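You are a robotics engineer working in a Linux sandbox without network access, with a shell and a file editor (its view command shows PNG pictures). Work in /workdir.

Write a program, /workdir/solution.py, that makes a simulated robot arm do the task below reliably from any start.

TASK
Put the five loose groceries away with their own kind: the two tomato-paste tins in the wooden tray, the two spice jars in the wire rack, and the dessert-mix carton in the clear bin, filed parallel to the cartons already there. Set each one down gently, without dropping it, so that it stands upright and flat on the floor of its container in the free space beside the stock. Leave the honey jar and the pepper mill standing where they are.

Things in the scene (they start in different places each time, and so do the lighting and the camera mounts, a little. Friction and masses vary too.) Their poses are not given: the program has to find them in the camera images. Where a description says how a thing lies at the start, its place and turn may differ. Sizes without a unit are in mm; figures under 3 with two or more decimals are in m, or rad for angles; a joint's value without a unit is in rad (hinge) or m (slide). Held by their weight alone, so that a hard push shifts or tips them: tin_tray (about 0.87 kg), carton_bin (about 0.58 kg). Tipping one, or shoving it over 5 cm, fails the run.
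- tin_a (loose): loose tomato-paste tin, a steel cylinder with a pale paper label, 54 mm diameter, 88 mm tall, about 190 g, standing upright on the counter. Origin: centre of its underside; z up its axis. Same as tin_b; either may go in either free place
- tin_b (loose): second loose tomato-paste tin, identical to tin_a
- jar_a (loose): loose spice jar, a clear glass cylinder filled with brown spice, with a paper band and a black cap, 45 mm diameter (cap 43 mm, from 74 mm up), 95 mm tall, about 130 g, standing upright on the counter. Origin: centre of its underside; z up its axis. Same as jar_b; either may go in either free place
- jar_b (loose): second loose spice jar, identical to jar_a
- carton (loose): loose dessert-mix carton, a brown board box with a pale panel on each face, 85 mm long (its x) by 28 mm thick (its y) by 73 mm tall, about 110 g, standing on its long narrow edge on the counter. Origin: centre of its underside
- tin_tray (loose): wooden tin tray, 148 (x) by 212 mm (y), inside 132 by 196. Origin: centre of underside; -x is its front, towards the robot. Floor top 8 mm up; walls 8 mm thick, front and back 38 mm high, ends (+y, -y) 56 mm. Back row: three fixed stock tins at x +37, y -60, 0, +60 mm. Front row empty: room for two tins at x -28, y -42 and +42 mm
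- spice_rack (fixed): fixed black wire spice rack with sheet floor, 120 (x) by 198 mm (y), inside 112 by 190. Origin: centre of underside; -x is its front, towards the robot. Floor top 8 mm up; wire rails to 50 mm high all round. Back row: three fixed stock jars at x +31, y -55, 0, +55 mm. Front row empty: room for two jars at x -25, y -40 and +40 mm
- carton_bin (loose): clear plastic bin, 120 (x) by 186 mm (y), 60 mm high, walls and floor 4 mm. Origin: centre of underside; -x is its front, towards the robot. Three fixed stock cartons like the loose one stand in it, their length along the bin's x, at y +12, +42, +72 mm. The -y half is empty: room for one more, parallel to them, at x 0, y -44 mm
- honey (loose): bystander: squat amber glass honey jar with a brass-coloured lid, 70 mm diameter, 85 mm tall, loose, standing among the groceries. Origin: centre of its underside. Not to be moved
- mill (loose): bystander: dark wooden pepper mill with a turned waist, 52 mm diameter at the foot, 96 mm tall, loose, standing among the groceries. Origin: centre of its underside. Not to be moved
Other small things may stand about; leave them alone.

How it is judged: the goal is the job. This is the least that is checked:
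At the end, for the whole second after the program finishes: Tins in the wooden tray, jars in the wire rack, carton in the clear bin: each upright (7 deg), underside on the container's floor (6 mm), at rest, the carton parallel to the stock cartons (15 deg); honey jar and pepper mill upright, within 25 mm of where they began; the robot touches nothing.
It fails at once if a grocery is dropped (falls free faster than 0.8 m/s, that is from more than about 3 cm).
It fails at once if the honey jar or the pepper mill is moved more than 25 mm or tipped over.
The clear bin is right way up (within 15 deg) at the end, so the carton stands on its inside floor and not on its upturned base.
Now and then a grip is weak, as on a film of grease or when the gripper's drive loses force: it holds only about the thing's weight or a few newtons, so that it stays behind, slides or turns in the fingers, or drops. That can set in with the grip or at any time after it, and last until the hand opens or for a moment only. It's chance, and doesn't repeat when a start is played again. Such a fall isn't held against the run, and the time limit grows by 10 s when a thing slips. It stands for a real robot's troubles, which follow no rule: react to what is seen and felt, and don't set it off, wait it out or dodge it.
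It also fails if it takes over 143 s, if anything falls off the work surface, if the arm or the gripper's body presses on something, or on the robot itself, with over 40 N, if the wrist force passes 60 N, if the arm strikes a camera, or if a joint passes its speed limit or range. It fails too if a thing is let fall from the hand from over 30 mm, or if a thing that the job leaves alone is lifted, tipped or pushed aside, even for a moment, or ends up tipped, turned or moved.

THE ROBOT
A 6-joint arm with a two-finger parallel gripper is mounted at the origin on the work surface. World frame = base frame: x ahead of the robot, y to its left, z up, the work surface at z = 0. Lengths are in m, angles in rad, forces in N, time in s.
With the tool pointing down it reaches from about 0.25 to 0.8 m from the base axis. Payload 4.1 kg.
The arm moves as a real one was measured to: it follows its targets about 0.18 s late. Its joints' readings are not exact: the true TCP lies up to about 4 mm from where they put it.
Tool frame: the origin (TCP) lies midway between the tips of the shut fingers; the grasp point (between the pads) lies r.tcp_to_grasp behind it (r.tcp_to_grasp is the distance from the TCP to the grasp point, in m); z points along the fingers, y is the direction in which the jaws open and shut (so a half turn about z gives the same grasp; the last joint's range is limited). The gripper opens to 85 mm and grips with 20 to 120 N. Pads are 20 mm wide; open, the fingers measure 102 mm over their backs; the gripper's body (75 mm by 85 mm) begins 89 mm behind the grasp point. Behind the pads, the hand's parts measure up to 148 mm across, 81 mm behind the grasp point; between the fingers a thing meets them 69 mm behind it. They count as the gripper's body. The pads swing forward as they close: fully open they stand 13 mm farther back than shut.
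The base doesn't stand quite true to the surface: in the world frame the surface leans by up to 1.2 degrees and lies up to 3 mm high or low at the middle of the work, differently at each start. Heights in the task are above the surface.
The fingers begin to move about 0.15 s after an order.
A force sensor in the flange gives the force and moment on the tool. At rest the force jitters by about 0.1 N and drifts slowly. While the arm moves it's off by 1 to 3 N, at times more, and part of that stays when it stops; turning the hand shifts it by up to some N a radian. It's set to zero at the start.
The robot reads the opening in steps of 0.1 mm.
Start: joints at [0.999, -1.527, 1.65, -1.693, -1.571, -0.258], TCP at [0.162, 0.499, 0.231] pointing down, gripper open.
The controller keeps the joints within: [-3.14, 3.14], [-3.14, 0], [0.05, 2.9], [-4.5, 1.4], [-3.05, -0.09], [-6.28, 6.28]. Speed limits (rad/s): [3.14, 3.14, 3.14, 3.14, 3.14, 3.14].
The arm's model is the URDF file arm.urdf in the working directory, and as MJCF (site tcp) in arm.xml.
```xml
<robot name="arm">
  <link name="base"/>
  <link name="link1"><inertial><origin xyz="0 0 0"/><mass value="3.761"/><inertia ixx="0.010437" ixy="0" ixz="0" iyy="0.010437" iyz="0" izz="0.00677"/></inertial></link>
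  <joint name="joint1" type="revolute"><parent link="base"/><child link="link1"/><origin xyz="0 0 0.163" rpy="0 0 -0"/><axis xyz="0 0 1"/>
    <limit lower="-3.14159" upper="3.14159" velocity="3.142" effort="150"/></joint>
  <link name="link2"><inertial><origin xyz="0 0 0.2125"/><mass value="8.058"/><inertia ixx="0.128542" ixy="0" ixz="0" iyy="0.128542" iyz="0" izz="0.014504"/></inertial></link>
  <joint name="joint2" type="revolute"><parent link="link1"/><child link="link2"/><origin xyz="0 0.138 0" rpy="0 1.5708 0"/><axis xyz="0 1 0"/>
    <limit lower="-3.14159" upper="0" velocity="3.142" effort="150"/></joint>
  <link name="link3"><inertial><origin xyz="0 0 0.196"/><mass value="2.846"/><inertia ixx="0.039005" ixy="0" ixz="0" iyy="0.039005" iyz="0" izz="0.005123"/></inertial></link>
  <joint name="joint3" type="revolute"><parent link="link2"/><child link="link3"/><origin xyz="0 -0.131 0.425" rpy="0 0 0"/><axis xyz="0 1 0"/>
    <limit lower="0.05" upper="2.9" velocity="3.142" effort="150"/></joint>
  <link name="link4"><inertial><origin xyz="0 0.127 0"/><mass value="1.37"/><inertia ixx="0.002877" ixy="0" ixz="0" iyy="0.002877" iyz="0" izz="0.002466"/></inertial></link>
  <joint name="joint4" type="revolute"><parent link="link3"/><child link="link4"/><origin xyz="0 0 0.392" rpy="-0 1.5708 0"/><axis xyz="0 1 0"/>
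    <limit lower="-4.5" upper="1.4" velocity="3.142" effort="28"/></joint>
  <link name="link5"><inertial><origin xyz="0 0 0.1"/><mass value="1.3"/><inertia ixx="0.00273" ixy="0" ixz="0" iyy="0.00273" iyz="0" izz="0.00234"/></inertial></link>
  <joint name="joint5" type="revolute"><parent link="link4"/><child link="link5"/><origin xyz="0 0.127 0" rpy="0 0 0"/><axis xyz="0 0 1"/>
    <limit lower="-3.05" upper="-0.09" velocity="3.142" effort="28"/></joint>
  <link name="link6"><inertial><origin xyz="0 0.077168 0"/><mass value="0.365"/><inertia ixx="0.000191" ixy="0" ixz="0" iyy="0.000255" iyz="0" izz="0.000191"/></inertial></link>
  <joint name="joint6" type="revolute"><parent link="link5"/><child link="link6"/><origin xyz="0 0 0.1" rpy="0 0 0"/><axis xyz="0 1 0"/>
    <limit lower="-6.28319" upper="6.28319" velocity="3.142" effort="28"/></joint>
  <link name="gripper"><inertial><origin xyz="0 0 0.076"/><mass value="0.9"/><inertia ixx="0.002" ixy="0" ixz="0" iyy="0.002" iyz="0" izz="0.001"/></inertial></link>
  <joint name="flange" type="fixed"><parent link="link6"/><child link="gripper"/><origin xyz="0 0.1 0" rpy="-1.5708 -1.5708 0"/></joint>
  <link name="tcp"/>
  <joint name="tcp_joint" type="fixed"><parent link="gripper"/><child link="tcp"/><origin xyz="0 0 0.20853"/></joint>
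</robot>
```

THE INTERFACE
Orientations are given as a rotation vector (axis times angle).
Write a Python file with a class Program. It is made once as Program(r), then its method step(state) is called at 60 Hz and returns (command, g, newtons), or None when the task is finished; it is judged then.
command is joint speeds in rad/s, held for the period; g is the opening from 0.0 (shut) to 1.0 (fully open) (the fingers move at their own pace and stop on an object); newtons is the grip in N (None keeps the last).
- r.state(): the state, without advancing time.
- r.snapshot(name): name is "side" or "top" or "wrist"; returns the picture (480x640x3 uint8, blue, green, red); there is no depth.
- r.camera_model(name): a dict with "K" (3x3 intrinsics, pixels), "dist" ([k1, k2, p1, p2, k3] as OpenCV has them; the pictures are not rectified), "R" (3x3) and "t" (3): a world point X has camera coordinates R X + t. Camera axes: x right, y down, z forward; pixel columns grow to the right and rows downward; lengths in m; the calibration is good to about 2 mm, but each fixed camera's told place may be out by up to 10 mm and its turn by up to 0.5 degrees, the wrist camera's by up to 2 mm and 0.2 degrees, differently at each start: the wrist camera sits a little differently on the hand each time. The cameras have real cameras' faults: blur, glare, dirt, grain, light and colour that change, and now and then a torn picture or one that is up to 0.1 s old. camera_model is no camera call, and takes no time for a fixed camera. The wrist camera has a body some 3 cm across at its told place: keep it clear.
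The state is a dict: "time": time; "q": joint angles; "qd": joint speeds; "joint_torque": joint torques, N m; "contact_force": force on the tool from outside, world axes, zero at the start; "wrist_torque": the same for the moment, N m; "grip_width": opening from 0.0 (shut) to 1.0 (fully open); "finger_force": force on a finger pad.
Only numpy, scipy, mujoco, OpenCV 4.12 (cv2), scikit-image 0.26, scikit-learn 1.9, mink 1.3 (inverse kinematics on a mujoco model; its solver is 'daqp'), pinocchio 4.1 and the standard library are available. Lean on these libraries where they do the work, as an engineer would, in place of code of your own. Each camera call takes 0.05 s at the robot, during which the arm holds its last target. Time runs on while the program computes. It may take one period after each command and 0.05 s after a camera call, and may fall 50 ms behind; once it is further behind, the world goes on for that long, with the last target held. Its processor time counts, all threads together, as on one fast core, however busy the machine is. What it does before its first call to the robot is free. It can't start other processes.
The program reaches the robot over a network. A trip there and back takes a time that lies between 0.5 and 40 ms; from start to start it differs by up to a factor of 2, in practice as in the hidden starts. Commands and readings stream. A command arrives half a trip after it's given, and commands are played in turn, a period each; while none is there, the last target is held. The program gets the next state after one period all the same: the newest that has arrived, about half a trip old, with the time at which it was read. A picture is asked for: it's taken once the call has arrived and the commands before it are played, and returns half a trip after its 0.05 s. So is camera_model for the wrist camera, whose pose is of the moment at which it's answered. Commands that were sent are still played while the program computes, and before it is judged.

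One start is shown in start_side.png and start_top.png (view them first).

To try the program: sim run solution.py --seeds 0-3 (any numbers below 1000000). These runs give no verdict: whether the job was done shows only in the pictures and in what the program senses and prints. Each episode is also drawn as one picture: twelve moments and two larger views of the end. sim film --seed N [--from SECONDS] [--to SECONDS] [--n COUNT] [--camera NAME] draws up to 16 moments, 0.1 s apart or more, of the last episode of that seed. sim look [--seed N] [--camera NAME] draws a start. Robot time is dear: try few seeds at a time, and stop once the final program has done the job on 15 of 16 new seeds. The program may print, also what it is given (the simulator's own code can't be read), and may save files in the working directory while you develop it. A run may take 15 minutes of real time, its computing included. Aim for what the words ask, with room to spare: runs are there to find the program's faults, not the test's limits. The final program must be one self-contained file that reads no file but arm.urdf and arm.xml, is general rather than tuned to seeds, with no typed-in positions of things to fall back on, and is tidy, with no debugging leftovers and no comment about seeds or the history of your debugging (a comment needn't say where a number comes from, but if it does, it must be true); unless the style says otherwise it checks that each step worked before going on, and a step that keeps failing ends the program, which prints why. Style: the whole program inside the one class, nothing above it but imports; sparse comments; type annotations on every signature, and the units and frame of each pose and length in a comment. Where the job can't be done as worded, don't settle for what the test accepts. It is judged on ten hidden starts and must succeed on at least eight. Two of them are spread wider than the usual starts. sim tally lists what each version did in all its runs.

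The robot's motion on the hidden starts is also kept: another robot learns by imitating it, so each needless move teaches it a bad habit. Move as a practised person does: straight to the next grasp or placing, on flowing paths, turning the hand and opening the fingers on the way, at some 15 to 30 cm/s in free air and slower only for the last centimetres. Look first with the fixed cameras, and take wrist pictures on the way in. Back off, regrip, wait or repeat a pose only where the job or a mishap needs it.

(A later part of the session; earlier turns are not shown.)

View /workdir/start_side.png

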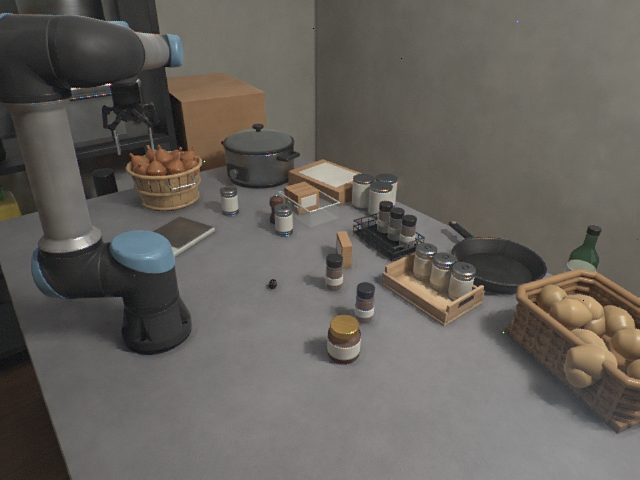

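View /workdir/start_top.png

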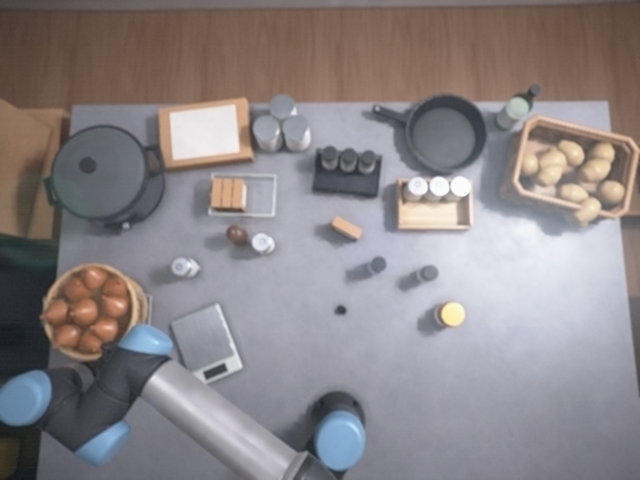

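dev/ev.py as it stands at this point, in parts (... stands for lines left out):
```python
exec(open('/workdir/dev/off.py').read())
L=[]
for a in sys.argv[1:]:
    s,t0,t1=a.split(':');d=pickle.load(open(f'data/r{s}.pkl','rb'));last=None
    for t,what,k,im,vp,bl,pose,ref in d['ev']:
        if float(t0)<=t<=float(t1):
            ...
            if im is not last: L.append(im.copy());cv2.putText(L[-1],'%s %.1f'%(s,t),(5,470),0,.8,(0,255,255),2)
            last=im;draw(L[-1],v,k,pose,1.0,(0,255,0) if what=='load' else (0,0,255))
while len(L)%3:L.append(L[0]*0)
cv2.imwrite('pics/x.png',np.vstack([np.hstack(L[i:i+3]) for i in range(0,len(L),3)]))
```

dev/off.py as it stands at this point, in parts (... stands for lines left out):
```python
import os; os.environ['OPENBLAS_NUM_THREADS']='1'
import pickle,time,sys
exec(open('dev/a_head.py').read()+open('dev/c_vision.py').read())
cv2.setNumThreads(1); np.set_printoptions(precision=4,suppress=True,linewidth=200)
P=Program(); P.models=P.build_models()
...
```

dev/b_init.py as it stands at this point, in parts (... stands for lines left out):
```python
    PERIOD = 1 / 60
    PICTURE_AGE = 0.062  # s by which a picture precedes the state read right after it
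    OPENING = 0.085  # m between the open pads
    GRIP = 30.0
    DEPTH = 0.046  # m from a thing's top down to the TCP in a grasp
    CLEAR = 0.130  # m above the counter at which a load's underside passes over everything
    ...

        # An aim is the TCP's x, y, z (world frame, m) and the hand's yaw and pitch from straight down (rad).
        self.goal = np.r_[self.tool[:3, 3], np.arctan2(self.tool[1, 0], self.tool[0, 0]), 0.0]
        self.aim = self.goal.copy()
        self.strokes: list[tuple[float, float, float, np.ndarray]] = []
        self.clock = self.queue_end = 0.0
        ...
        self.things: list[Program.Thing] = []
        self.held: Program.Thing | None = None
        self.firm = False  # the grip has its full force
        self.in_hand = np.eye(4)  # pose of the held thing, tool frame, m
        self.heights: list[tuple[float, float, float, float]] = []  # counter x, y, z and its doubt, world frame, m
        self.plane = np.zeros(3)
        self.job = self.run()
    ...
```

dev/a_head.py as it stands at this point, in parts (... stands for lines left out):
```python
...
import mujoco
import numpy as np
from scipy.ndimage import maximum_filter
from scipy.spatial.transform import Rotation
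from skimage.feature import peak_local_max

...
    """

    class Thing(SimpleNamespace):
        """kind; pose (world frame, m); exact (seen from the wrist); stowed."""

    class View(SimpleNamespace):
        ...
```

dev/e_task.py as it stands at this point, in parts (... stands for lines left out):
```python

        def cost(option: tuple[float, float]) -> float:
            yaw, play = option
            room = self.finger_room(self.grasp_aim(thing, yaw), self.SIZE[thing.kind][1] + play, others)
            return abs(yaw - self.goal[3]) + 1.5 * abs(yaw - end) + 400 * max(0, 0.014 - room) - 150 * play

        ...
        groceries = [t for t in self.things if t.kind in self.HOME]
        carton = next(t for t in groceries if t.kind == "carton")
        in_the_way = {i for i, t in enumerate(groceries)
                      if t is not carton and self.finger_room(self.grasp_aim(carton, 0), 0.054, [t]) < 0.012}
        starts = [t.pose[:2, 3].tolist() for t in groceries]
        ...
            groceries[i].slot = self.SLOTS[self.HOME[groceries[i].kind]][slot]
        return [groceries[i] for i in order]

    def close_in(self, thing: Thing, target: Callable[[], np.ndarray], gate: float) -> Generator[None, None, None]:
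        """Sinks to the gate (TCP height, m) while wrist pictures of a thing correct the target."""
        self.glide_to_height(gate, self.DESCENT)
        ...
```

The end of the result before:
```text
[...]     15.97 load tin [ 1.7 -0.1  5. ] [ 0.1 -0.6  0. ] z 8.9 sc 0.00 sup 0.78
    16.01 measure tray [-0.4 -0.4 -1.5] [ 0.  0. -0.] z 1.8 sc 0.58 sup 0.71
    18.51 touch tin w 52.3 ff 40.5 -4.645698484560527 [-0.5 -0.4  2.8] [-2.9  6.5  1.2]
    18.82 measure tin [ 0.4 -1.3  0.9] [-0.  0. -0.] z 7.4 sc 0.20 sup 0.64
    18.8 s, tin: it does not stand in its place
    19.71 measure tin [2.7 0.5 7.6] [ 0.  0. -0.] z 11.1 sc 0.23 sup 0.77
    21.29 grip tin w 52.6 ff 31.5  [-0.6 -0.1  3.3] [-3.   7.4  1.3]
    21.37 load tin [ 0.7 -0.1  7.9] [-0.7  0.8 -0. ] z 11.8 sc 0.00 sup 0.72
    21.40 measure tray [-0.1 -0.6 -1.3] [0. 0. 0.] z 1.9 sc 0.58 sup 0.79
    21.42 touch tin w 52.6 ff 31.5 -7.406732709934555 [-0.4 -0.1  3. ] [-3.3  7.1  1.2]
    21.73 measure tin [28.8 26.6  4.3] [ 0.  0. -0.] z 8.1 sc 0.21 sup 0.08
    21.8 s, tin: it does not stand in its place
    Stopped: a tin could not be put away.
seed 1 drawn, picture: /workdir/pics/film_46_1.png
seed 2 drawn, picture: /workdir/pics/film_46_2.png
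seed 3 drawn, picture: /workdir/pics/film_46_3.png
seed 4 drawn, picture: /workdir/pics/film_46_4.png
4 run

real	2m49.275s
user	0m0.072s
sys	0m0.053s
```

```bash
cd /workdir; cat > dev/t7.py <<'E'
exec(open('/workdir/dev/off.py').read())
L=[]
for s in (1,2,3):
    d=pickle.load(open(f'data/r{s}.pkl','rb'));n=0
    for t,what,k,im,vp,bl,pose,ref in d['ev']:
        if k in('jar','tin') and (what=='load' or vp[2,3]<.28) and (k=='jar' or n%2==0):
            v=P.make_view(im,d['cams']['wrist'],vp);v.blockers=bl
            o=cv2.resize(np.clip(255*(im/(3.5*np.median(im)))**.6,0,255).astype('uint8'),None,fx=2,fy=2);draw(o,v,k,pose,2);o=o[400:780,570:890].copy();cv2.putText(o,'%d %.1f'%(s,t),(5,20),0,.6,(0,255,255),2);L.append(o)
        n+=1
L=(L+[L[0]*0]*24)[:24]
cv2.imwrite('pics/x.png',np.vstack([np.hstack(L[i:i+6]) for i in range(0,24,6)]))
E
python3 dev/t7.py
```

View /workdir/pics/x.png

View /workdir/pics/film_46_2.png

```text
/workdir/dev/t7.py:8: RuntimeWarning: divide by zero encountered in divide
  o=cv2.resize(np.clip(255*(im/(3.5*np.median(im)))**.6,0,255).astype('uint8'),None,fx=2,fy=2);draw(o,v,k,pose,2);o=o[400:780,570:890].copy();cv2.putText(o,'%d %.1f'%(s,t),(5,20),0,.6,(0,255,255),2);L.append(o)
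/workdir/dev/t7.py:8: RuntimeWarning: invalid value encountered in divide
  o=cv2.resize(np.clip(255*(im/(3.5*np.median(im)))**.6,0,255).astype('uint8'),None,fx=2,fy=2);draw(o,v,k,pose,2);o=o[400:780,570:890].copy();cv2.putText(o,'%d %.1f'%(s,t),(5,20),0,.6,(0,255,255),2);L.append(o)
/workdir/dev/t7.py:8: RuntimeWarning: invalid value encountered in cast
  o=cv2.resize(np.clip(255*(im/(3.5*np.median(im)))**.6,0,255).astype('uint8'),None,fx=2,fy=2);draw(o,v,k,pose,2);o=o[400:780,570:890].copy();cv2.putText(o,'%d %.1f'%(s,t),(5,20),0,.6,(0,255,255),2);L.append(o)
```

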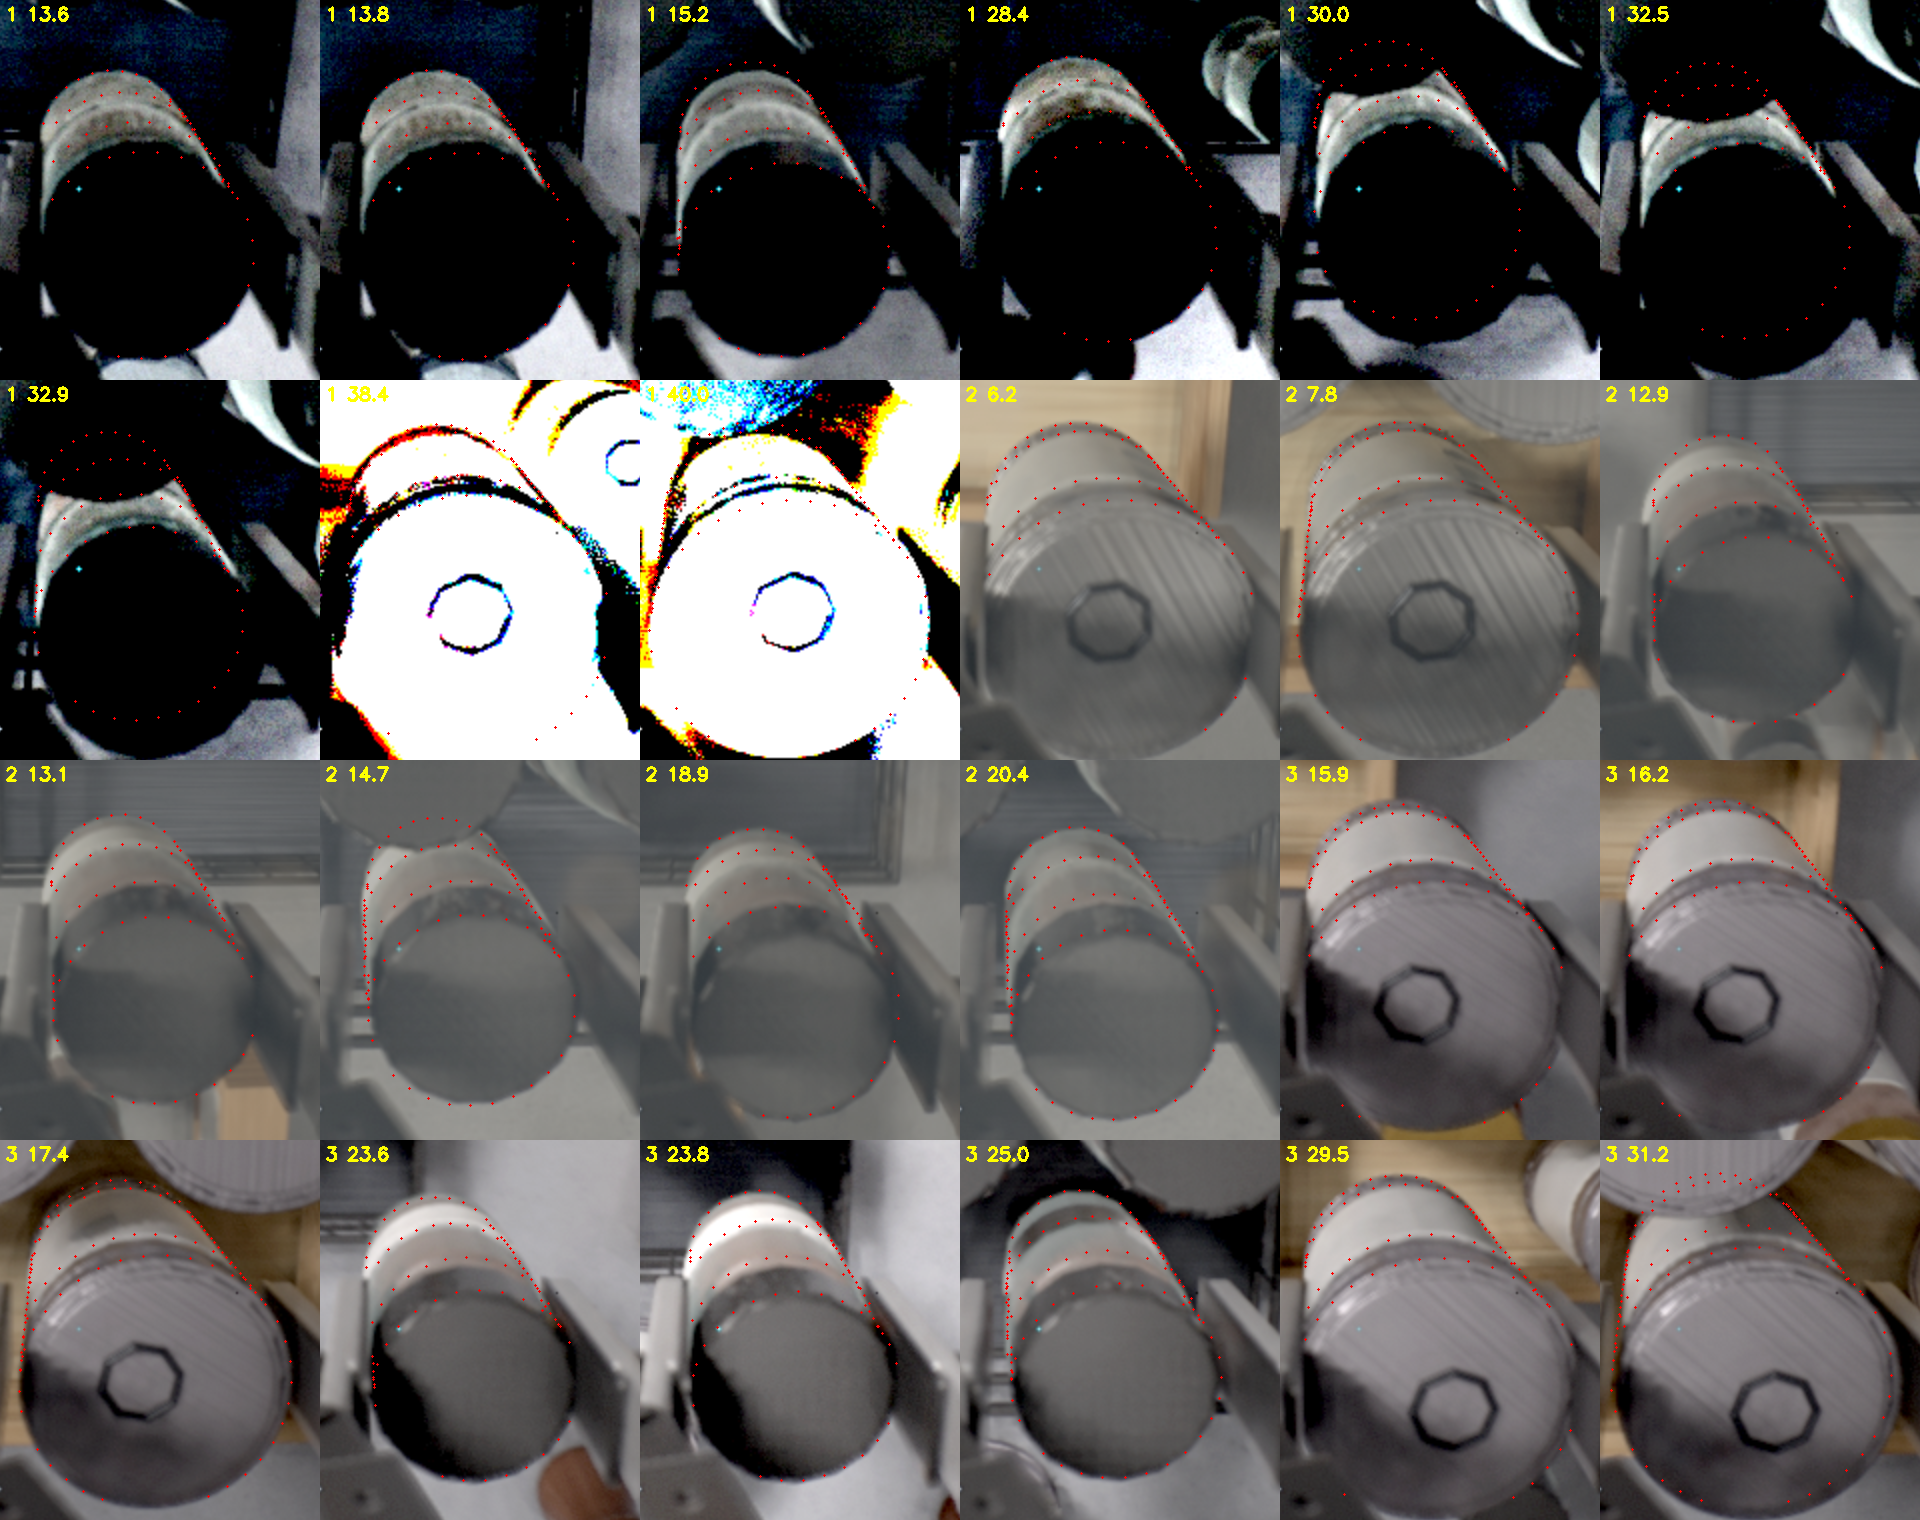

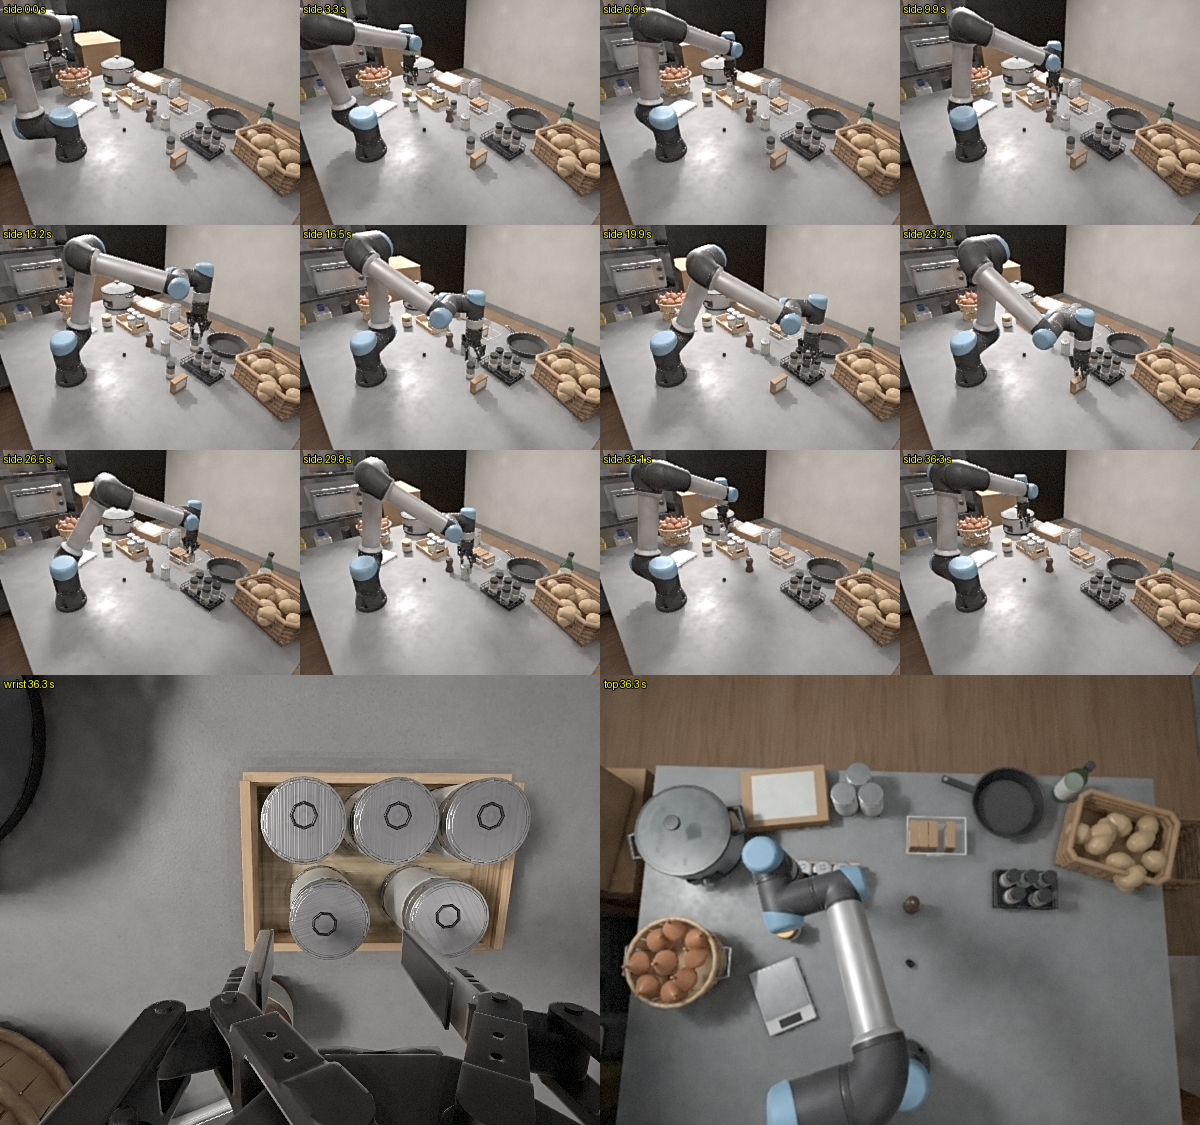

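```bash
cd /workdir; python3 - <<'E'
def sub(s,a,b):
    assert a in s,a
    return s.replace(a,b)
s=open('dev/c_vision.py').read()
s=sub(s,"(27, 0, 14, \"steel\"), (27, 14, 70, \"paper\"), (27, 70, 88","(27, 0, 14, \"steel\"), (27.3, 14, 70, \"paper\"), (27.3, 70, 88")
i=s.index("    def gap(");j=s.index("    def find(")
s=s[:i]+s[j:]
s=sub(s,"    def build_models",'''    def gaps(self, points: np.ndarray, thing: Thing) -> np.ndarray:
        """Distances (m) from world points to a thing, a container counting as solid up to its rim."""
        local = self.apply(np.linalg.inv(thing.pose), np.atleast_2d(points))[:, None]
        bulk = self.models[thing.kind].bulk
        offset = abs(local[..., :2] - bulk[:, 1:3])
        to_round = np.linalg.norm(offset, axis=2) - bulk[:, 3]
        to_box = np.linalg.norm(np.maximum(offset - bulk[:, 3:5], 0), axis=2)
        to_box += (bulk[:, 5] == bulk[:, 6]) * np.maximum((bulk[:, 3:5] - offset).min(2), 0)  # a rim is hollow
        above = np.maximum(np.maximum(local[..., 2] - bulk[:, 6], -local[..., 2]), 0)
        return np.hypot(np.maximum(np.where(bulk[:, 0] > 0, to_round, to_box), 0), above).min(1)

    def gap(self, points: np.ndarray, thing: Thing) -> float:
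        return float(self.gaps(points, thing).min())

    def covers(self, thing: Thing, point: np.ndarray, margin: float = 0.0) -> bool:
        """Whether a world point is over a standing thing's footprint, grown by a margin (m)."""
        offset = abs((point - thing.pose[:3, 3]) @ thing.pose[:3, :2])
        half = np.array(self.SIZE[thing.kind][:2]) / 2 + margin
        return bool(np.hypot(*offset) < half[0] if half[0] == half[1] else (offset < half).all())

    def square(self, kind: str, pose: np.ndarray, direction: Sequence[float], within: float = np.pi) -> np.ndarray:
        """Turns a pose about its middle so that its nearest axis, if within an angle, lies along a direction."""
        along = direction @ pose[:3, :3]
        axis = abs(along).argmax()
        turn = Rotation.align_vectors([direction], [np.sign(along[axis]) * pose[:3, axis]])[0]
        if turn.magnitude() > within:
            return pose
        squared = pose.copy()
        squared[:3, :3] = turn.as_matrix() @ pose[:3, :3]
        squared[:3, 3] += (pose[:3, 2] - squared[:3, 2]) * self.SIZE[kind][2] / 2
        return squared

    def build_models'''.replace(", a container counting as solid up to its rim",""))
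s=sub(s,"known: Sequence[Thing]) -> list[np.ndarray]:","known: Sequence[Thing]) -> list[np.ndarray]:")
s=sub(s,"all(self.gap(self.grid[i, j], thing) > 0.012 for thing in known)","not any(self.covers(thing, self.grid[i, j], 0.012) for thing in known)")
s=sub(s,'''    def find(self, top: View, side: View, kind: str, count: int, known: list[Thing]) -> list[Thing]:''','''    def turns(self, kind: str, fallen: bool) -> list[np.ndarray]:
        """The ways in which a thing may stand, or lie, at the origin."""
        yaws = range(-30, 31, 5) if kind in self.SLOTS else range(-90, 90, 10) if kind == "carton" else [0]
        turns = [self.pose((0, 0, 0), yaw) for yaw in np.radians(yaws)]
        if fallen:
            _, width, height = self.SIZE[kind]
            lying = self.pose((0, height / 2, width / 2), roll=np.pi / 2)
            turns += [self.pose((0, 0, 0), yaw) @ lying for yaw in np.radians(range(0, 360, 10))]
        return turns

    def find(self, top: View, side: View, kind: str, count: int, known: list[Thing], fallen: bool = False) -> list[Thing]:''')
i=s.index("        yaws = range(-30, 31, 5) if is_container");j=s.index("        shifts = self.around(0.051")
s=s[:i]+s[j:]
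s=sub(s,"is_container, found = kind in self.SLOTS, []","is_container, turns, found = kind in self.SLOTS, self.turns(kind, fallen), []")
s=sub(s,"len(yaws) > 1","len(turns) > 1");s=sub(s,"exact=False, stowed=False","exact=False, lost=False, toppled=False")
s=sub(s,'''        shown = model.facing @ eye > 0.55 * np.linalg.norm(eye)
        shown[shown] = ~self.hidden(model.spots[shown], eye, model.solids, -0.0003)
        if view.pose[2, 2] > -0.8:  # the bare ring round a thing shows only from above''','''        shown = model.facing @ eye > 0.55 * np.linalg.norm(eye)
        shown[shown] = ~self.hidden(model.spots[shown], eye, model.solids, -0.0003)
        if view.pose[2, 3] < 1.0:  # the bare ring round a thing shows only from high above''')
s=sub(s,"        pixels = self.project(view, points)\n        clear =","        pixels = self.project(view, points)\n        clear =")
s=sub(s,"self.template(view, kind, self.pose(below) @ turn, below + (0, 0, 0.5))","self.template(bare, kind, self.pose(below) @ turn, below + (0, 0, 0.5))")
s=sub(s,"        below = view.pose[:3, 3] * (1, 1, 0)\n","        below, bare = view.pose[:3, 3] * (1, 1, 0), self.View(**{**vars(view), \"blockers\": []})\n")
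open('dev/c_vision.py','w').write(s)

s=open('dev/d_motion.py').read()
i=s.index("    def note_height");j=s.index("    # ---- Motion")
s=s[:i]+'''    def support(self, point: np.ndarray) -> float:
        """Height of the counter, or of a container's floor, under a point (world frame, m)."""
        return self.counter(point) + sum(self.SLOTS[t.kind][0][2] for t in self.things
                                         if t.kind in self.SLOTS and self.covers(t, point))

    def refit_counter(self, key: tuple, terms: Sequence[float], value: float, doubt: float) -> None:
        """Adds the evidence terms @ plane = value (m) and keeps all things on the refitted counter."""
        self.heights[key] = np.r_[terms, value] / doubt
        rows = np.r_[list(self.heights.values()), np.diag([1 / 0.01, 1 / 0.01, 1 / 0.003, 0])]
        before = [self.counter(t.pose[:3, 3]) for t in self.things]
        self.plane = np.linalg.lstsq(rows[:, :3], rows[:, 3], rcond=None)[0]
        for thing, height in zip(self.things, before):
            rise = self.counter(thing.pose[:3, 3]) - height
            thing.pose[2, 3] += rise
            if thing is self.held:
                self.in_hand[:3, 3] += rise * self.tool[2, :3]

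    def seat(self, view: View, kind: str, pose: np.ndarray) -> np.ndarray:
        """Slides a pose along the line of sight onto its support, which tells distance better than size does."""
        points, seated = self.apply(pose, self.models[kind].edges), pose.copy()
        ray = points.mean(0) - view.pose[:3, 3]
        rise = self.counter(pose[:3, 3]) - pose[2, 3] if kind in self.SLOTS else self.support(points.mean(0)) - points[:, 2].min()
        seated[:3, 3] += ray * rise / ray[2]
        return seated

    def sight(self, view: View, thing: Thing, pose: np.ndarray,
              reach: float) -> Generator[None, None, tuple[np.ndarray, float, float]]:
        """Looks for a thing within a reach (m) of a pose; returns its pose, match score and share of outline."""
        near = [t for t in self.things if t is self.held or (t is not thing and self.covers(t, pose[:3, 3], 0.06))]
        blockers = [(view.tool @ self.in_hand if t is self.held else t.pose, self.models[t.kind].solids) for t in near]
        view = self.View(**{**vars(view), "blockers": view.blockers + blockers})
        shifts = self.around(reach, 0.0015)
        score = self.match(view, thing.kind, pose, shifts)
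        yield
        shows_yaw = self.SIZE[thing.kind][0] != self.SIZE[thing.kind][1] or abs(pose[2, 2]) < 0.9
        pose, share = self.fit(view, thing.kind, self.pose(shifts.reshape(-1, 3)[score.argmax()]) @ pose,
                               (0.005, 0.005, 0.002, 0, 0, 0.08 * shows_yaw))
        self.dbg("measure", view, thing, pose, score.max(), share) #DEV
        yield
        return pose, float(score.max()), share

    def measure(self, view: View, thing: Thing) -> Generator[None, None, bool]:
        """Corrects a thing's pose from a wrist view, and likewise those not yet seen from the wrist."""
        pose, score, share = yield from self.sight(view, thing, thing.pose, 0.018 if thing.exact else 0.030)
        expected = dist(pose[:2, 3], thing.pose[:2, 3]) < 0.008
        if score < (0.13 if expected else 0.22) or share < (0.33 if expected else 0.45):
            return False
        if thing.kind in self.SLOTS or not thing.exact:
            self.refit_counter(("seen", id(thing)), (pose[0, 3] - 0.5, pose[1, 3], 1), pose[2, 3],
                               0.002 if thing.kind in self.SLOTS else 0.006)
        pose = self.seat(view, thing.kind, pose)
        if not thing.exact:
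            first, shift = not any(t.exact for t in self.things), pose[:2, 3] - thing.pose[:2, 3]
            for other in self.things:
                if not other.exact:
                    other.pose[:2, 3] += shift * (first or np.exp(-(dist(other.pose[:2, 3], pose[:2, 3]) / 0.35) ** 2))
        thing.pose, thing.exact = pose, True
        return True

    def check_load(self, view: View) -> Generator[None, None, None]:
        """Sees whether the held thing has slid or turned between the pads. Poses here are in the tool frame."""
        kind = self.held.kind
        local = self.View(**{**vars(view), "pose": self.mount, "blockers": [(np.eye(4), view.blockers[0][1])]})
        shifts, pads = self.around(0.004, 0.0008), self.pose((0, 0, -self.r.tcp_to_grasp))

        def rate(pose: np.ndarray) -> tuple[float, np.ndarray]:
            score = self.match(local, kind, pose, shifts)
            return float(score.max()), self.pose(shifts.reshape(-1, 3)[score.argmax()]) @ pose

        def refine(pose: np.ndarray) -> tuple[float, np.ndarray]:
            pose, share = self.fit(local, kind, pose, (0.002, 0.002, 0.004, 0.005, 0.05, 0.005), (8, 5, 3))
            return share * rate(pose)[0], pose

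        quality, pose = refine(self.in_hand)
        self.dbg("load", view, self.held, view.tool @ pose, quality, 0) #DEV
        yield
        if quality < 0.2 or self.slid:
            options = []
            for slide in (0.0, 0.008, 0.016, 0.024, 0.032):
                options += [rate(pads @ self.pose((0, 0, 0), pitch=turn) @ np.linalg.inv(pads) @ self.pose((0, 0, slide)) @ self.in_hand)
                            for turn in np.radians(range(-36, 37, 12))]
                yield
            for _, guess in sorted(options, key=lambda option: -option[0])[:3]:
                other = refine(guess)
                if other[0] > max(1.25 * quality, 0.15):
                    quality, pose = other
                yield
            self.dbg("load", view, self.held, view.tool @ pose, quality, 1) #DEV
        turned = Rotation.from_matrix(pose[:3, :3] @ self.in_hand[:3, :3].T).magnitude()
        if quality > 0.15 and (turned > 0.1 or pose[2, 3] - self.in_hand[2, 3] > (0.003 if self.slid else 0.007)):
            self.in_hand, self.slid = self.square(kind, pose, (0, 0, 1), 0.06), True

'''+s[j:]
i=s.index("            if self.held and self.firm");j=s.index("            if np.linalg.norm(self.push()) > 14")
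s=s[:i]+'''            if self.held and self.state["finger_force"] < 0.6 * self.GRIP:
                self.slid = True
                if self.firm and all(self.history[-n]["finger_force"] < 0.6 * self.GRIP for n in range(2, 5)):
                    self.firm = False
                    if dist(self.tool[:2, 3], self.goal[:2]) > 0.08:  # or else the goal is the nearest support
                        raise self.Mishap("the grip is weak")
'''+s[j:]
s=sub(s,"        duration = max(np.linalg.norm(change[:3]) / speed, np.linalg.norm(change[3:]) / self.TURN, 1e-3)","""        turn = self.TURN / (1 + max(abs(aim[4]), abs(self.goal[4])))  # a leaning hand swings the whole wrist
        duration = max(np.linalg.norm(change[:3]) / speed, np.linalg.norm(change[3:]) / turn, 1e-3)""")
open('dev/d_motion.py','w').write(s)

s=open('dev/b_init.py').read()
s=sub(s,"GRIP = 30.0","GRIP = 25.0")
i=s.index("        self.heights");j=s.index("        self.job")
s=s[:i]+'''        self.plane = np.zeros(3)  # the counter's slopes along x and y, and its height at x = 0.5, y = 0 (m)
        self.heights: dict[tuple, np.ndarray] = {}
        self.bare = np.zeros((0, 3))  # places on the counter that the top camera saw free, world frame, m
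'''+s[j:]
s=sub(s,"        self.in_hand =","        self.slid = False  # the held thing may have moved between the pads\n        self.in_hand =")
s=sub(s,"        self.aim = self.goal.copy()","        self.aim, self.start = self.goal.copy(), self.goal.copy()")
open('dev/b_init.py','w').write(s)
s=open('dev/a_head.py').read()
s=sub(s,'kind; pose (world frame, m); exact (seen from the wrist); stowed.','kind; pose (world frame, m); exact (seen from the wrist); lost; toppled; slot (container frame, m).')
open('dev/a_head.py','w').write(s)

s=open('dev/e_task.py').read()
plan=s[s.index("    def plan("):s.index("    def close_in")].replace("self.finger_room(","self.hand_room(")
s='''
    # ---- Planning

    def container(self, thing: Thing) -> Thing:
        return next(t for t in self.things if t.kind == self.HOME[thing.kind])

    def others(self, thing: Thing, reach: float) -> list[Thing]:
        return [t for t in self.things if t is not thing and self.gap(self.middle(thing), t) < reach]

    def hand_room(self, aim: np.ndarray, opening: float, others: Sequence[Thing]) -> float:
        """Least distance (m) from the open hand to other things."""
        half = opening / 2
        # Half depth, half width and z of the fingers, the body and the wrist with its camera; tool frame, m.
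        sections = [(0.011, half + 0.009, z) for z in (-0.005, -0.03, -0.055, -0.08)] + [(0.011, half, -0.005)]
        sections += [(x, y * (half + 0.032), z) for x, z in ((0.02, -0.1), (0.038, -0.12), (0.038, -0.15), (0.08, -0.19))
                     for y in (0.3, 1)]
        points = [(a * x, b * y, z) for x, y, z in sections for a in (-1, 0, 1) for b in (-1, 1)]
        points = self.apply(self.tool_pose(aim), points)
        return min([self.gap(points, other) for other in others], default=1.0)

    def awkwardness(self, aim: np.ndarray, opening: float, others: Sequence[Thing]) -> float:
        """Cost of an aim, in rad of turning: lack of room, and a wrist too near the base or too far out."""
        reach = np.hypot(*self.apply(self.tool_pose(aim), (0, 0, -0.31))[:2])
        return 400 * max(0, 0.014 - self.hand_room(aim, opening, others)) + 60 * max(0, 0.34 - reach, reach - 0.78)

    def grasp_aim(self, thing: Thing, yaw: float) -> np.ndarray:
        if thing.kind == "carton":
            yaw += self.wrap(self.heading(thing.pose) - yaw, np.pi)
        pads = self.apply(thing.pose, (0, 0, self.SIZE[thing.kind][2] - self.DEPTH / 2))
        return np.r_[pads - (0, 0, self.DEPTH / 2), yaw, 0]

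    def choose_grasp(self, thing: Thing) -> tuple[float, float]:
        """The yaw (rad) and opening (m) that keep the fingers clear with the least turning."""
        others, end, girth = self.others(thing, 0.085), self.heading(self.container(thing).pose), self.SIZE[thing.kind][1]
        yaws = {round(self.grasp_aim(thing, end + turn)[3], 4) for turn in np.radians(range(-90, 91, 15))}

        def cost(option: tuple[float, float]) -> float:
            yaw, play = option
            return (abs(yaw - self.goal[3]) + 1.5 * abs(yaw - end) - 150 * play
                    + self.awkwardness(self.grasp_aim(thing, yaw), girth + play, others))

        yaw, play = min(product(yaws, (0.026, 0.016)), key=cost)
        return yaw, girth + play + self.DEPTH * abs(thing.pose[2, 1])

    def rest_aim(self, spot: np.ndarray, yaw: float, up: Sequence[float] = (0, 0, 1)) -> np.ndarray:
        """The aim at which the held thing stands on a spot (world frame, m) with an axis of its own up."""
        across, _, along = self.in_hand[:3, :3] @ up
        aim = np.r_[0, 0, 0, yaw, np.clip(-np.arctan2(across, -along), -1.1, 1.1)]
        points = self.apply(self.tool_pose(aim) @ self.in_hand, self.models[self.held.kind].edges)
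        aim[:3] = spot - (*points.mean(0)[:2], points[:, 2].min())
        return aim

'''+plan+'''    # ---- Picking and placing

    def close_in(self, thing: Thing, target: Callable[[], np.ndarray], gate: float) -> Generator[None, None, None]:
        """Sinks to the gate (TCP height, m) while wrist pictures of a thing correct the target."""
        self.glide_to_height(gate, self.DESCENT)
        sure = any(t.exact and dist(t.pose[:2, 3], thing.pose[:2, 3]) < 0.25 for t in self.things)
        leads = [0.015, 0.008, 0.004, 0.002, 0.002]  # level distance left at each picture, m
        yield from self.until(lambda: self.tool[2, 3] > gate + 0.015)
        for lead in leads if sure else [0.065] + leads:
            yield from self.until(lambda: dist(self.tool[:2, 3], self.goal[:2]) < lead
                                  and abs(self.aim - self.goal)[3:].max() < 10 * lead)
            view = yield from self.wrist_view()
            if self.held:
                yield from self.check_load(view)
                if abs(target()[4]) > 0.3:
                    raise self.Mishap("it has turned in the fingers")
            if (yield from self.measure(view, thing)):
                surprise = dist(target()[:2], self.goal[:2])
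                self.steer(target())
                if lead in leads and surprise < 0.006:
                    return
        raise self.Mishap(f"the wrist camera does not show the {thing.kind}")

    def approach(self, thing: Thing, target: Callable[[], np.ndarray], opening: float) -> Generator[None, None, None]:
        over = target()
        over[2] = self.counter(over) + (0.160 if any(t.exact for t in self.things) else 0.185)
        self.glide(over, self.CRUISE)
        yield from self.until(lambda: self.tool[2, 3] > 0.115)
        self.jaws = min(opening, self.OPENING)
        yield from self.close_in(thing, target, self.support(over) + 0.100)

    def grip(self, thing: Thing, aim: np.ndarray, girth: float) -> Generator[None, None, None]:
        self.glide(aim, self.DESCENT)
        yield from self.arrive(0.010)
        while self.jaws > girth - 0.007:  # slowly at the last, since the pads swing down as they close
            self.jaws -= self.PERIOD * (0.15 if self.jaws > girth + 0.004 else 0.05)
            yield
        self.jaws = 0.0
        yield from self.pause(0.18)
        yield from self.until(lambda: self.state["finger_force"] > 0.8 * self.GRIP, 0.3)
        self.dbg("grip", None, thing) #DEV
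        if abs(self.width() + 0.002 - girth) > 0.005:
            raise self.Mishap("the fingers did not close on it")
        in_hand = self.square(thing.kind, np.linalg.inv(self.tool_pose(self.aim)) @ thing.pose, (0, 1, 0))
        in_hand[1, 3] = -in_hand[1, 2] * self.SIZE[thing.kind][2] / 2  # the pads square and centre it
        self.held, self.in_hand, thing.girth = thing, in_hand, self.width()
        self.firm, self.slid = True, False

    def pick(self, thing: Thing) -> Generator[None, None, None]:
        if self.goal[2] < 0.1:  # the fingers are still on either side of it
            yaw = self.goal[3]
        else:
            yaw, opening = self.choose_grasp(thing)
            yield from self.approach(thing, lambda: self.grasp_aim(thing, yaw), opening)
        yield from self.grip(thing, self.grasp_aim(thing, yaw), self.SIZE[thing.kind][1])

    def carry(self, aim: np.ndarray) -> None:
        height = aim[2] - self.support(aim) + self.CLEAR
        self.glide_to_height(max(self.counter(self.goal) + height, self.goal[2]), self.LIFT)
        self.glide(np.r_[aim[:2], self.counter(aim) + height, aim[3:]], self.CRUISE)

    def touch_down(self, floor: float) -> Generator[None, None, bool]:
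        """Lowers the load to about a TCP height (m) until it is borne; returns whether that was felt."""
        slow = floor + (0.014 if self.slid and self.firm else 0.007)
        self.glide_to_height(min(slow, self.goal[2]), self.DESCENT)
        self.glide_to_height(floor - (0.014 if self.firm else 0.003), self.CREEP)
        yield from self.until(lambda: self.push()[2] > (2.5 if self.tool[2, 3] < slow + 0.003 else 7) or not self.strokes)
        felt = bool(self.strokes)
        self.halt()
        self.dbg("touch", None, self.held, self.tool[2, 3] - floor) #DEV
        if self.tool[2, 3] > floor + 0.024:
            raise self.Mishap("it came down on something")
        return felt

    def release(self) -> Generator[None, None, None]:
        thing = self.held
        thing.pose = self.square(thing.kind, self.tool @ self.in_hand, (0, 0, 1))
        thing.pose[2, 3] += self.support(self.middle(thing)) - self.apply(thing.pose, self.models[thing.kind].edges)[:, 2].min()
        self.held, self.jaws = None, min(self.width() + 0.016, self.OPENING)
        yield from self.pause(0.15)
        if not (yield from self.until(lambda: self.width() > thing.girth + 0.006, 1.5)):
            raise self.Failure("the fingers do not open")

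    def stays(self, thing: Thing) -> Generator[None, None, bool]:
        """Whether a thing just let go of is seen standing between the fingers."""
        for _ in range(2):
            if (yield from self.measure((yield from self.wrist_view()), thing)):
                return True
        return False

    def withdraw(self) -> None:
        self.glide_to_height(max(self.counter(self.goal) + 0.140, self.goal[2]), self.LIFT)

    def in_place(self, thing: Thing) -> bool:
        local = np.linalg.inv(self.container(thing).pose) @ thing.pose  # container frame, m
        parallel = thing.kind != "carton" or abs(self.wrap(self.heading(local), np.pi)) < 0.12
        return local[2, 2] > 0.995 and parallel and dist(local[:2, 3], thing.slot[:2]) < 0.013

    def place(self, thing: Thing) -> Generator[None, None, None]:
        container, source = self.container(thing), self.tool[:3, 3]

        def target() -> np.ndarray:
            return self.rest_aim(self.apply(container.pose, thing.slot), self.heading(container.pose))

        self.carry(target())
        yield from self.close_in(container, target, target()[2] + 0.068)
        if (yield from self.touch_down(target()[2])) and not self.slid and abs(self.tool[2, 3] - target()[2]) < 0.008:
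            moved = self.tool[:3, 3] - source
            step = thing.slot[2] + self.counter(source) - self.support(source)
            self.refit_counter(("felt", id(thing)), (*moved[:2], 0), moved[2] - step, 0.0015)
        yield from self.release()
        self.withdraw()
        if not ((yield from self.stays(thing)) and self.in_place(thing)):
            raise self.Mishap("it is not seen standing in its place")

    # ---- Recovery

    def parking_aim(self, up: Sequence[float]) -> np.ndarray:
        """The handiest aim at which the held thing stands on bare counter, or where it came from."""
        thing, here = self.held, self.tool[:2, 3]
        others, spots = self.others(thing, 2.0), self.bare
        for other in others:
            spots = spots[self.gaps(spots + (0, 0, 0.03), other) > self.SIZE[thing.kind][0] / 2 + 0.03]
        spots = list(spots[np.argsort(np.linalg.norm(spots[:, :2] - here, axis=1))])
        leaning = abs(self.rest_aim(np.zeros(3), 0, up)[4]) > 0.3
        spots = spots[:200:10] if leaning and spots else spots[:1] + [self.middle(thing)]
        yaws = np.radians(range(-180, 180, 30)) if leaning else [self.goal[3]]
        aims = [self.rest_aim(np.r_[spot[:2], self.support(spot)], yaw, up) for spot in spots for yaw in yaws]
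        return min(aims, key=lambda aim: 10 * dist(aim[:2], here) + 0.5 * abs(aim[3] - self.goal[3])
                   + (self.awkwardness(aim, thing.girth + 0.03, others) if leaning else 0))

    def park(self, up: Sequence[float]) -> Generator[None, None, None]:
        aim = self.parking_aim(up)
        if dist(aim[:2], self.goal[:2]) > 0.015 or dist(aim[3:], self.goal[3:]) > 0.2:
            self.carry(aim)
            yield from self.until(lambda: self.clock >= self.queue_end)
        else:
            self.steer(aim)
        yield from self.touch_down(aim[2])
        yield from self.release()

    def turn_up(self, thing: Thing) -> Generator[None, None, None]:
        """Takes a toppled thing with the hand leaning one way and sets it down with it leaning the other."""
        flat = thing.kind == "carton" and abs(thing.pose[2, 1]) > 0.6
        girth, others = self.SIZE[thing.kind][2 if flat else 1], self.others(thing, 0.25)
        level = np.eye(3)[abs(thing.pose[2, :2]).argmin()]
        ups = (level, -level) if flat or thing.pose[2, 2] < -0.7 else (np.eye(3)[2],)  # these take two turns

        def target(up: np.ndarray, side: int, share: float) -> np.ndarray:
            way = thing.pose[:3, :3] @ up
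            yaw = self.goal[3] + self.wrap(np.arctan2(side * way[1], side * way[0]) - self.goal[3])
            aim = np.r_[self.middle(thing) + 0.015 * way, yaw, side * share * np.arccos(way[2])]
            aim[:3] = self.apply(self.tool_pose(aim), (0, 0, 0.010))
            return aim

        def cost(option: tuple[np.ndarray, int, float]) -> float:
            aim = target(*option)
            return self.awkwardness(aim, girth + 0.018, others) + 0.3 * abs(aim[3]) + 3 * abs(option[2] - 0.5)

        choice = min(product(ups, (-1, 1), (1 / 3, 1 / 2, 2 / 3)), key=cost)
        if self.hand_room(target(*choice), girth + 0.012, [t for t in others if t.kind not in self.SLOTS]) < 0.002:
            raise self.Failure(f"a toppled {thing.kind} lies where the hand has no room")
        thing.toppled = True
        yield from self.approach(thing, lambda: target(*choice), girth + 0.018)
        yield from self.grip(thing, target(*choice), girth)
        self.slid = True
        yield from self.park(choice[0])
        thing.lost = True

    def shows_pull_ring(self, view: View, tin: Thing) -> bool:
        patch = self.around(0.014, 0.0007) + self.middle(tin) + (0, 0, self.SIZE["tin"][2] / 2)
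        pixels = self.project(view, patch.reshape(-1, 3)).astype(np.float32).reshape(*patch.shape[:2], 2)
        lid = cv2.remap(view.image, pixels, None, cv2.INTER_LINEAR).mean(2)
        print("ring", np.mean(cv2.morphologyEx(lid, cv2.MORPH_BLACKHAT, np.ones((9, 9))) > 0.15)) #DEV
        return bool(np.mean(cv2.morphologyEx(lid, cv2.MORPH_BLACKHAT, np.ones((9, 9))) > 0.15) > 0.04)

    def look_around(self, thing: Thing) -> Generator[None, None, bool]:
        """Seeks a thing, standing or lying, from above the place where it was last known to be."""
        last = self.middle(thing)
        self.withdraw()
        self.glide(np.r_[last[:2], 0.2, np.clip(self.goal[3], -1.6, 1.6), 0], self.LIFT)
        yield from self.until(lambda: self.tool[2, 3] > 0.115)
        self.jaws = self.OPENING
        yield from self.until(lambda: not self.strokes and self.width() > 0.08)
        view = yield from self.wrist_view()
        others, options = self.others(thing, 2.0), []
        guesses = self.search(view, thing.kind, self.turns(thing.kind, True), 12, [])
        guesses = [g for g in guesses if all(self.gap(self.middle(self.Thing(kind=thing.kind, pose=g)), t) > 0.005 for t in others)]
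        for guess in [thing.pose] + guesses[:4]:
            pose, score, share = yield from self.sight(view, thing, guess, 0.015)
            leaning, leaning_share = self.fit(view, thing.kind, pose, (0.005, 0.005, 0.003, 0.2, 0.2, 0.1), (10, 8, 6, 4, 3))
            if leaning_share > share + 0.1:
                pose, share = self.square(thing.kind, leaning, (0, 0, 1), 0.15), leaning_share
            option = self.Thing(kind=thing.kind, pose=self.seat(view, thing.kind, pose), is_new=guess is not thing.pose)
            if all(self.gap(self.middle(option), t) > 0.008 for t in others):
                options.append((score * share * (1 if option.is_new else 1.2), option))
        quality, best = max(options, key=lambda option: option[0], default=(0, None))
        print("look", quality, best and (best.is_new, best.pose[2, :3], self.middle(best) * 1e3)) #DEV
        if quality < 0.16:
            return False
        if abs(best.pose[2, 2]) < 0.7:
            # The two ends of a lying tin or carton look alike, but a thing falls top first.
            inverted = best.is_new and thing.kind != "jar" and best.pose[:2, 2] @ (self.middle(best) - last)[:2] < 0
        else:
            inverted = thing.toppled and thing.kind == "tin" and self.shows_pull_ring(view, best) != (best.pose[2, 2] > 0)
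        thing.pose = best.pose @ self.pose((0, 0, self.SIZE[thing.kind][2]), roll=np.pi) if inverted else best.pose
        thing.exact = True
        return True

    def find_again(self, thing: Thing) -> Generator[None, None, None]:
        known = self.others(thing, 2.0)
        for _ in range(3):
            if (yield from self.look_around(thing)):
                thing.lost = False
                return
            known.append(self.Thing(kind=thing.kind, pose=self.pose(self.middle(thing))))  # it is not there
            self.glide(self.start, self.CRUISE)
            yield from self.arrive(0.02)
            thing.pose = self.find(*self.fixed_views(), thing.kind, 1, known, fallen=thing.exact)[0].pose
        raise self.Failure(f"a {thing.kind} is not to be found")

    def recover(self, thing: Thing) -> Generator[None, None, None]:
        """Sets down what is still held and frees the hand."""
        self.halt()
        if self.held and self.width() > thing.girth - 0.006:
            try:
                resting = self.square(thing.kind, self.tool @ self.in_hand, (0, 0, 1))
                yield from self.park(resting[2, :3])
                if thing.pose[2, 2] > 0.9 and abs(self.goal[4]) < 0.05 and (yield from self.stays(thing)):
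                    return
            except self.Mishap as mishap:
                print(f"{thing.kind}: {mishap}")
                self.halt()
        if self.held:
            if self.width() > thing.girth - 0.006 and self.tool[2, 3] > self.support(self.goal) + 0.10:
                return  # too high to let go of: the next attempt sets it down
            thing.pose = self.pose((*self.tool[:2, 3], self.support(self.goal)), self.goal[3])
        self.held, self.jaws, thing.lost = None, max(self.jaws, min(self.width() + 0.016, self.OPENING)), True
        yield from self.pause(0.3)

    # ---- The job

    def put_away(self, thing: Thing) -> Generator[None, None, None]:
        trouble = None
        for _ in range(10):
            try:
                if trouble or self.held:
                    trouble = None
                    yield from self.recover(thing)
                    if self.held:
                        continue
                if thing.lost:
                    yield from self.find_again(thing)
                if self.in_place(thing):
                    self.withdraw()
                    return
                if thing.pose[2, 2] > 0.95 or (thing.kind == "carton" and thing.pose[2, 2] > 0.8 and abs(thing.pose[2, 0]) < 0.3):
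                    yield from self.pick(thing)
                    yield from self.place(thing)
                    return
                yield from self.turn_up(thing)
            except self.Mishap as mishap:
                trouble = mishap
                print(f"{thing.kind}: {mishap}")
                print("   at", self.state["time"]) #DEV
        raise self.Failure(f"a {thing.kind} could not be put away: {trouble or 'it will not stand'}")

    def run(self) -> Generator[None, None, None]:
        top, side = self.fixed_views()
        clutter = cv2.blur(top.cues[self.CLUTTER], (31, 31))
        self.things = self.survey(top, side)
        spots = self.grid[::5, ::5].reshape(-1, 3)
        column, row = self.project(top, spots).astype(int).T
        among = Delaunay([t.pose[:2, 3] for t in self.things]).find_simplex(spots[:, :2]) >= 0
        self.bare = np.reshape([s for s in spots[among & (clutter[row, column] < 0.02)] if self.support(s) == 0], (-1, 3))
        for thing in self.plan():
            yield from self.put_away(thing)
        yield from self.until(lambda: not self.strokes)
'''
open('dev/e_task.py','w').write(s)
E
sed -i 's/^from scipy.spatial.transform/from scipy.spatial import Delaunay\n&/' dev/a_head.py; python3 dev/o3.py 2>&1 | head -1; time sh dev/go.sh 3-6
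```

```text
base        bin 0.24 0.27 0.36 | mill 0.11 0.15 0.32 | carton 0.11 0.21 0.38 | jar 0.06 0.09 0.25 | tin 0.06 0.11 0.23 | []
seed 3: ran (3.34 s, 1.57 s of it while the program computed)
  peaks (forces smoothed over 0.04 s; joint_speed as a share of its limit): {'wrist_N': 0.02, 'joint_speed': 0.0}
  printed:
    0.0083 LOTS[t.kind][0][2] for t in self.things
                                     ~~~^^^^^^^^^^^^^^^^^^^^^^^^^^^^^^^^^^^^^^^^^^^^^^
                                         if t.kind in self.SLOTS and self.covers(t, point))
                                         ^^^^^^^^^^^^^^^^^^^^^^^^^^^^^^^^^^^^^^^^^^^^^^^^^^
      File "/workdir/dev/full.py", line 516, in <genexpr>
        if t.kind in self.SLOTS and self.covers(t, point))
                                    ~~~~~~~~~~~^^^^^^^^^^
      File "/workdir/dev/full.py", line 163, in covers
        offset = abs((point - thing.pose[:3, 3]) @ thing.pose[:3, :2])
                      ~~~~~~^~~~~~~~~~~~~~~~~~~
    ValueError: operands could not be broadcast together with shapes (5,) (3,) 
    
seed 4: ran (3.18 s, 1.38 s of it while the program computed)
  peaks (forces smoothed over 0.04 s; joint_speed as a share of its limit): {'wrist_N': 0.02, 'joint_speed': 0.0}
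  printed:
    0.0083 LOTS[t.kind][0][2] for t in self.things
                                     ~~~^^^^^^^^^^^^^^^^^^^^^^^^^^^^^^^^^^^^^^^^^^^^^^
                                         if t.kind in self.SLOTS and self.covers(t, point))
                                         ^^^^^^^^^^^^^^^^^^^^^^^^^^^^^^^^^^^^^^^^^^^^^^^^^^
      File "/workdir/dev/full.py", line 516, in <genexpr>
        if t.kind in self.SLOTS and self.covers(t, point))
                                    ~~~~~~~~~~~^^^^^^^^^^
      File "/workdir/dev/full.py", line 163, in covers
        offset = abs((point - thing.pose[:3, 3]) @ thing.pose[:3, :2])
                      ~~~~~~^~~~~~~~~~~~~~~~~~~
    ValueError: operands could not be broadcast together with shapes (5,) (3,) 
    
seed 5: ran (3.13 s, 1.33 s of it while the program computed)
  peaks (forces smoothed over 0.04 s; joint_speed as a share of its limit): {'wrist_N': 0.03, 'joint_speed': 0.0}
  printed:
    0.0083 LOTS[t.kind][0][2] for t in self.things
                                     ~~~^^^^^^^^^^^^^^^^^^^^^^^^^^^^^^^^^^^^^^^^^^^^^^
                                         if t.kind in self.SLOTS and self.covers(t, point))
                                         ^^^^^^^^^^^^^^^^^^^^^^^^^^^^^^^^^^^^^^^^^^^^^^^^^^
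      File "/workdir/dev/full.py", line 516, in <genexpr>
        if t.kind in self.SLOTS and self.covers(t, point))
                                    ~~~~~~~~~~~^^^^^^^^^^
      File "/workdir/dev/full.py", line 163, in covers
        offset = abs((point - thing.pose[:3, 3]) @ thing.pose[:3, :2])
                      ~~~~~~^~~~~~~~~~~~~~~~~~~
    ValueError: operands could not be broadcast together with shapes (5,) (3,) 
    
seed 6: ran (2.83 s, 1.02 s of it while the program computed)
  peaks (forces smoothed over 0.04 s; joint_speed as a share of its limit): {'wrist_N': 0.03, 'joint_speed': 0.0}
  printed:
    0.0083 LOTS[t.kind][0][2] for t in self.things
                                     ~~~^^^^^^^^^^^^^^^^^^^^^^^^^^^^^^^^^^^^^^^^^^^^^^
                                         if t.kind in self.SLOTS and self.covers(t, point))
                                         ^^^^^^^^^^^^^^^^^^^^^^^^^^^^^^^^^^^^^^^^^^^^^^^^^^
      File "/workdir/dev/full.py", line 516, in <genexpr>
        if t.kind in self.SLOTS and self.covers(t, point))
                                    ~~~~~~~~~~~^^^^^^^^^^
      File "/workdir/dev/full.py", line 163, in covers
        offset = abs((point - thing.pose[:3, 3]) @ thing.pose[:3, :2])
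                      ~~~~~~^~~~~~~~~~~~~~~~~~~
    ValueError: operands could not be broadcast together with shapes (5,) (3,) 
    
4 run

real	0m46.198s
user	0m0.106s
sys	0m0.091s
```

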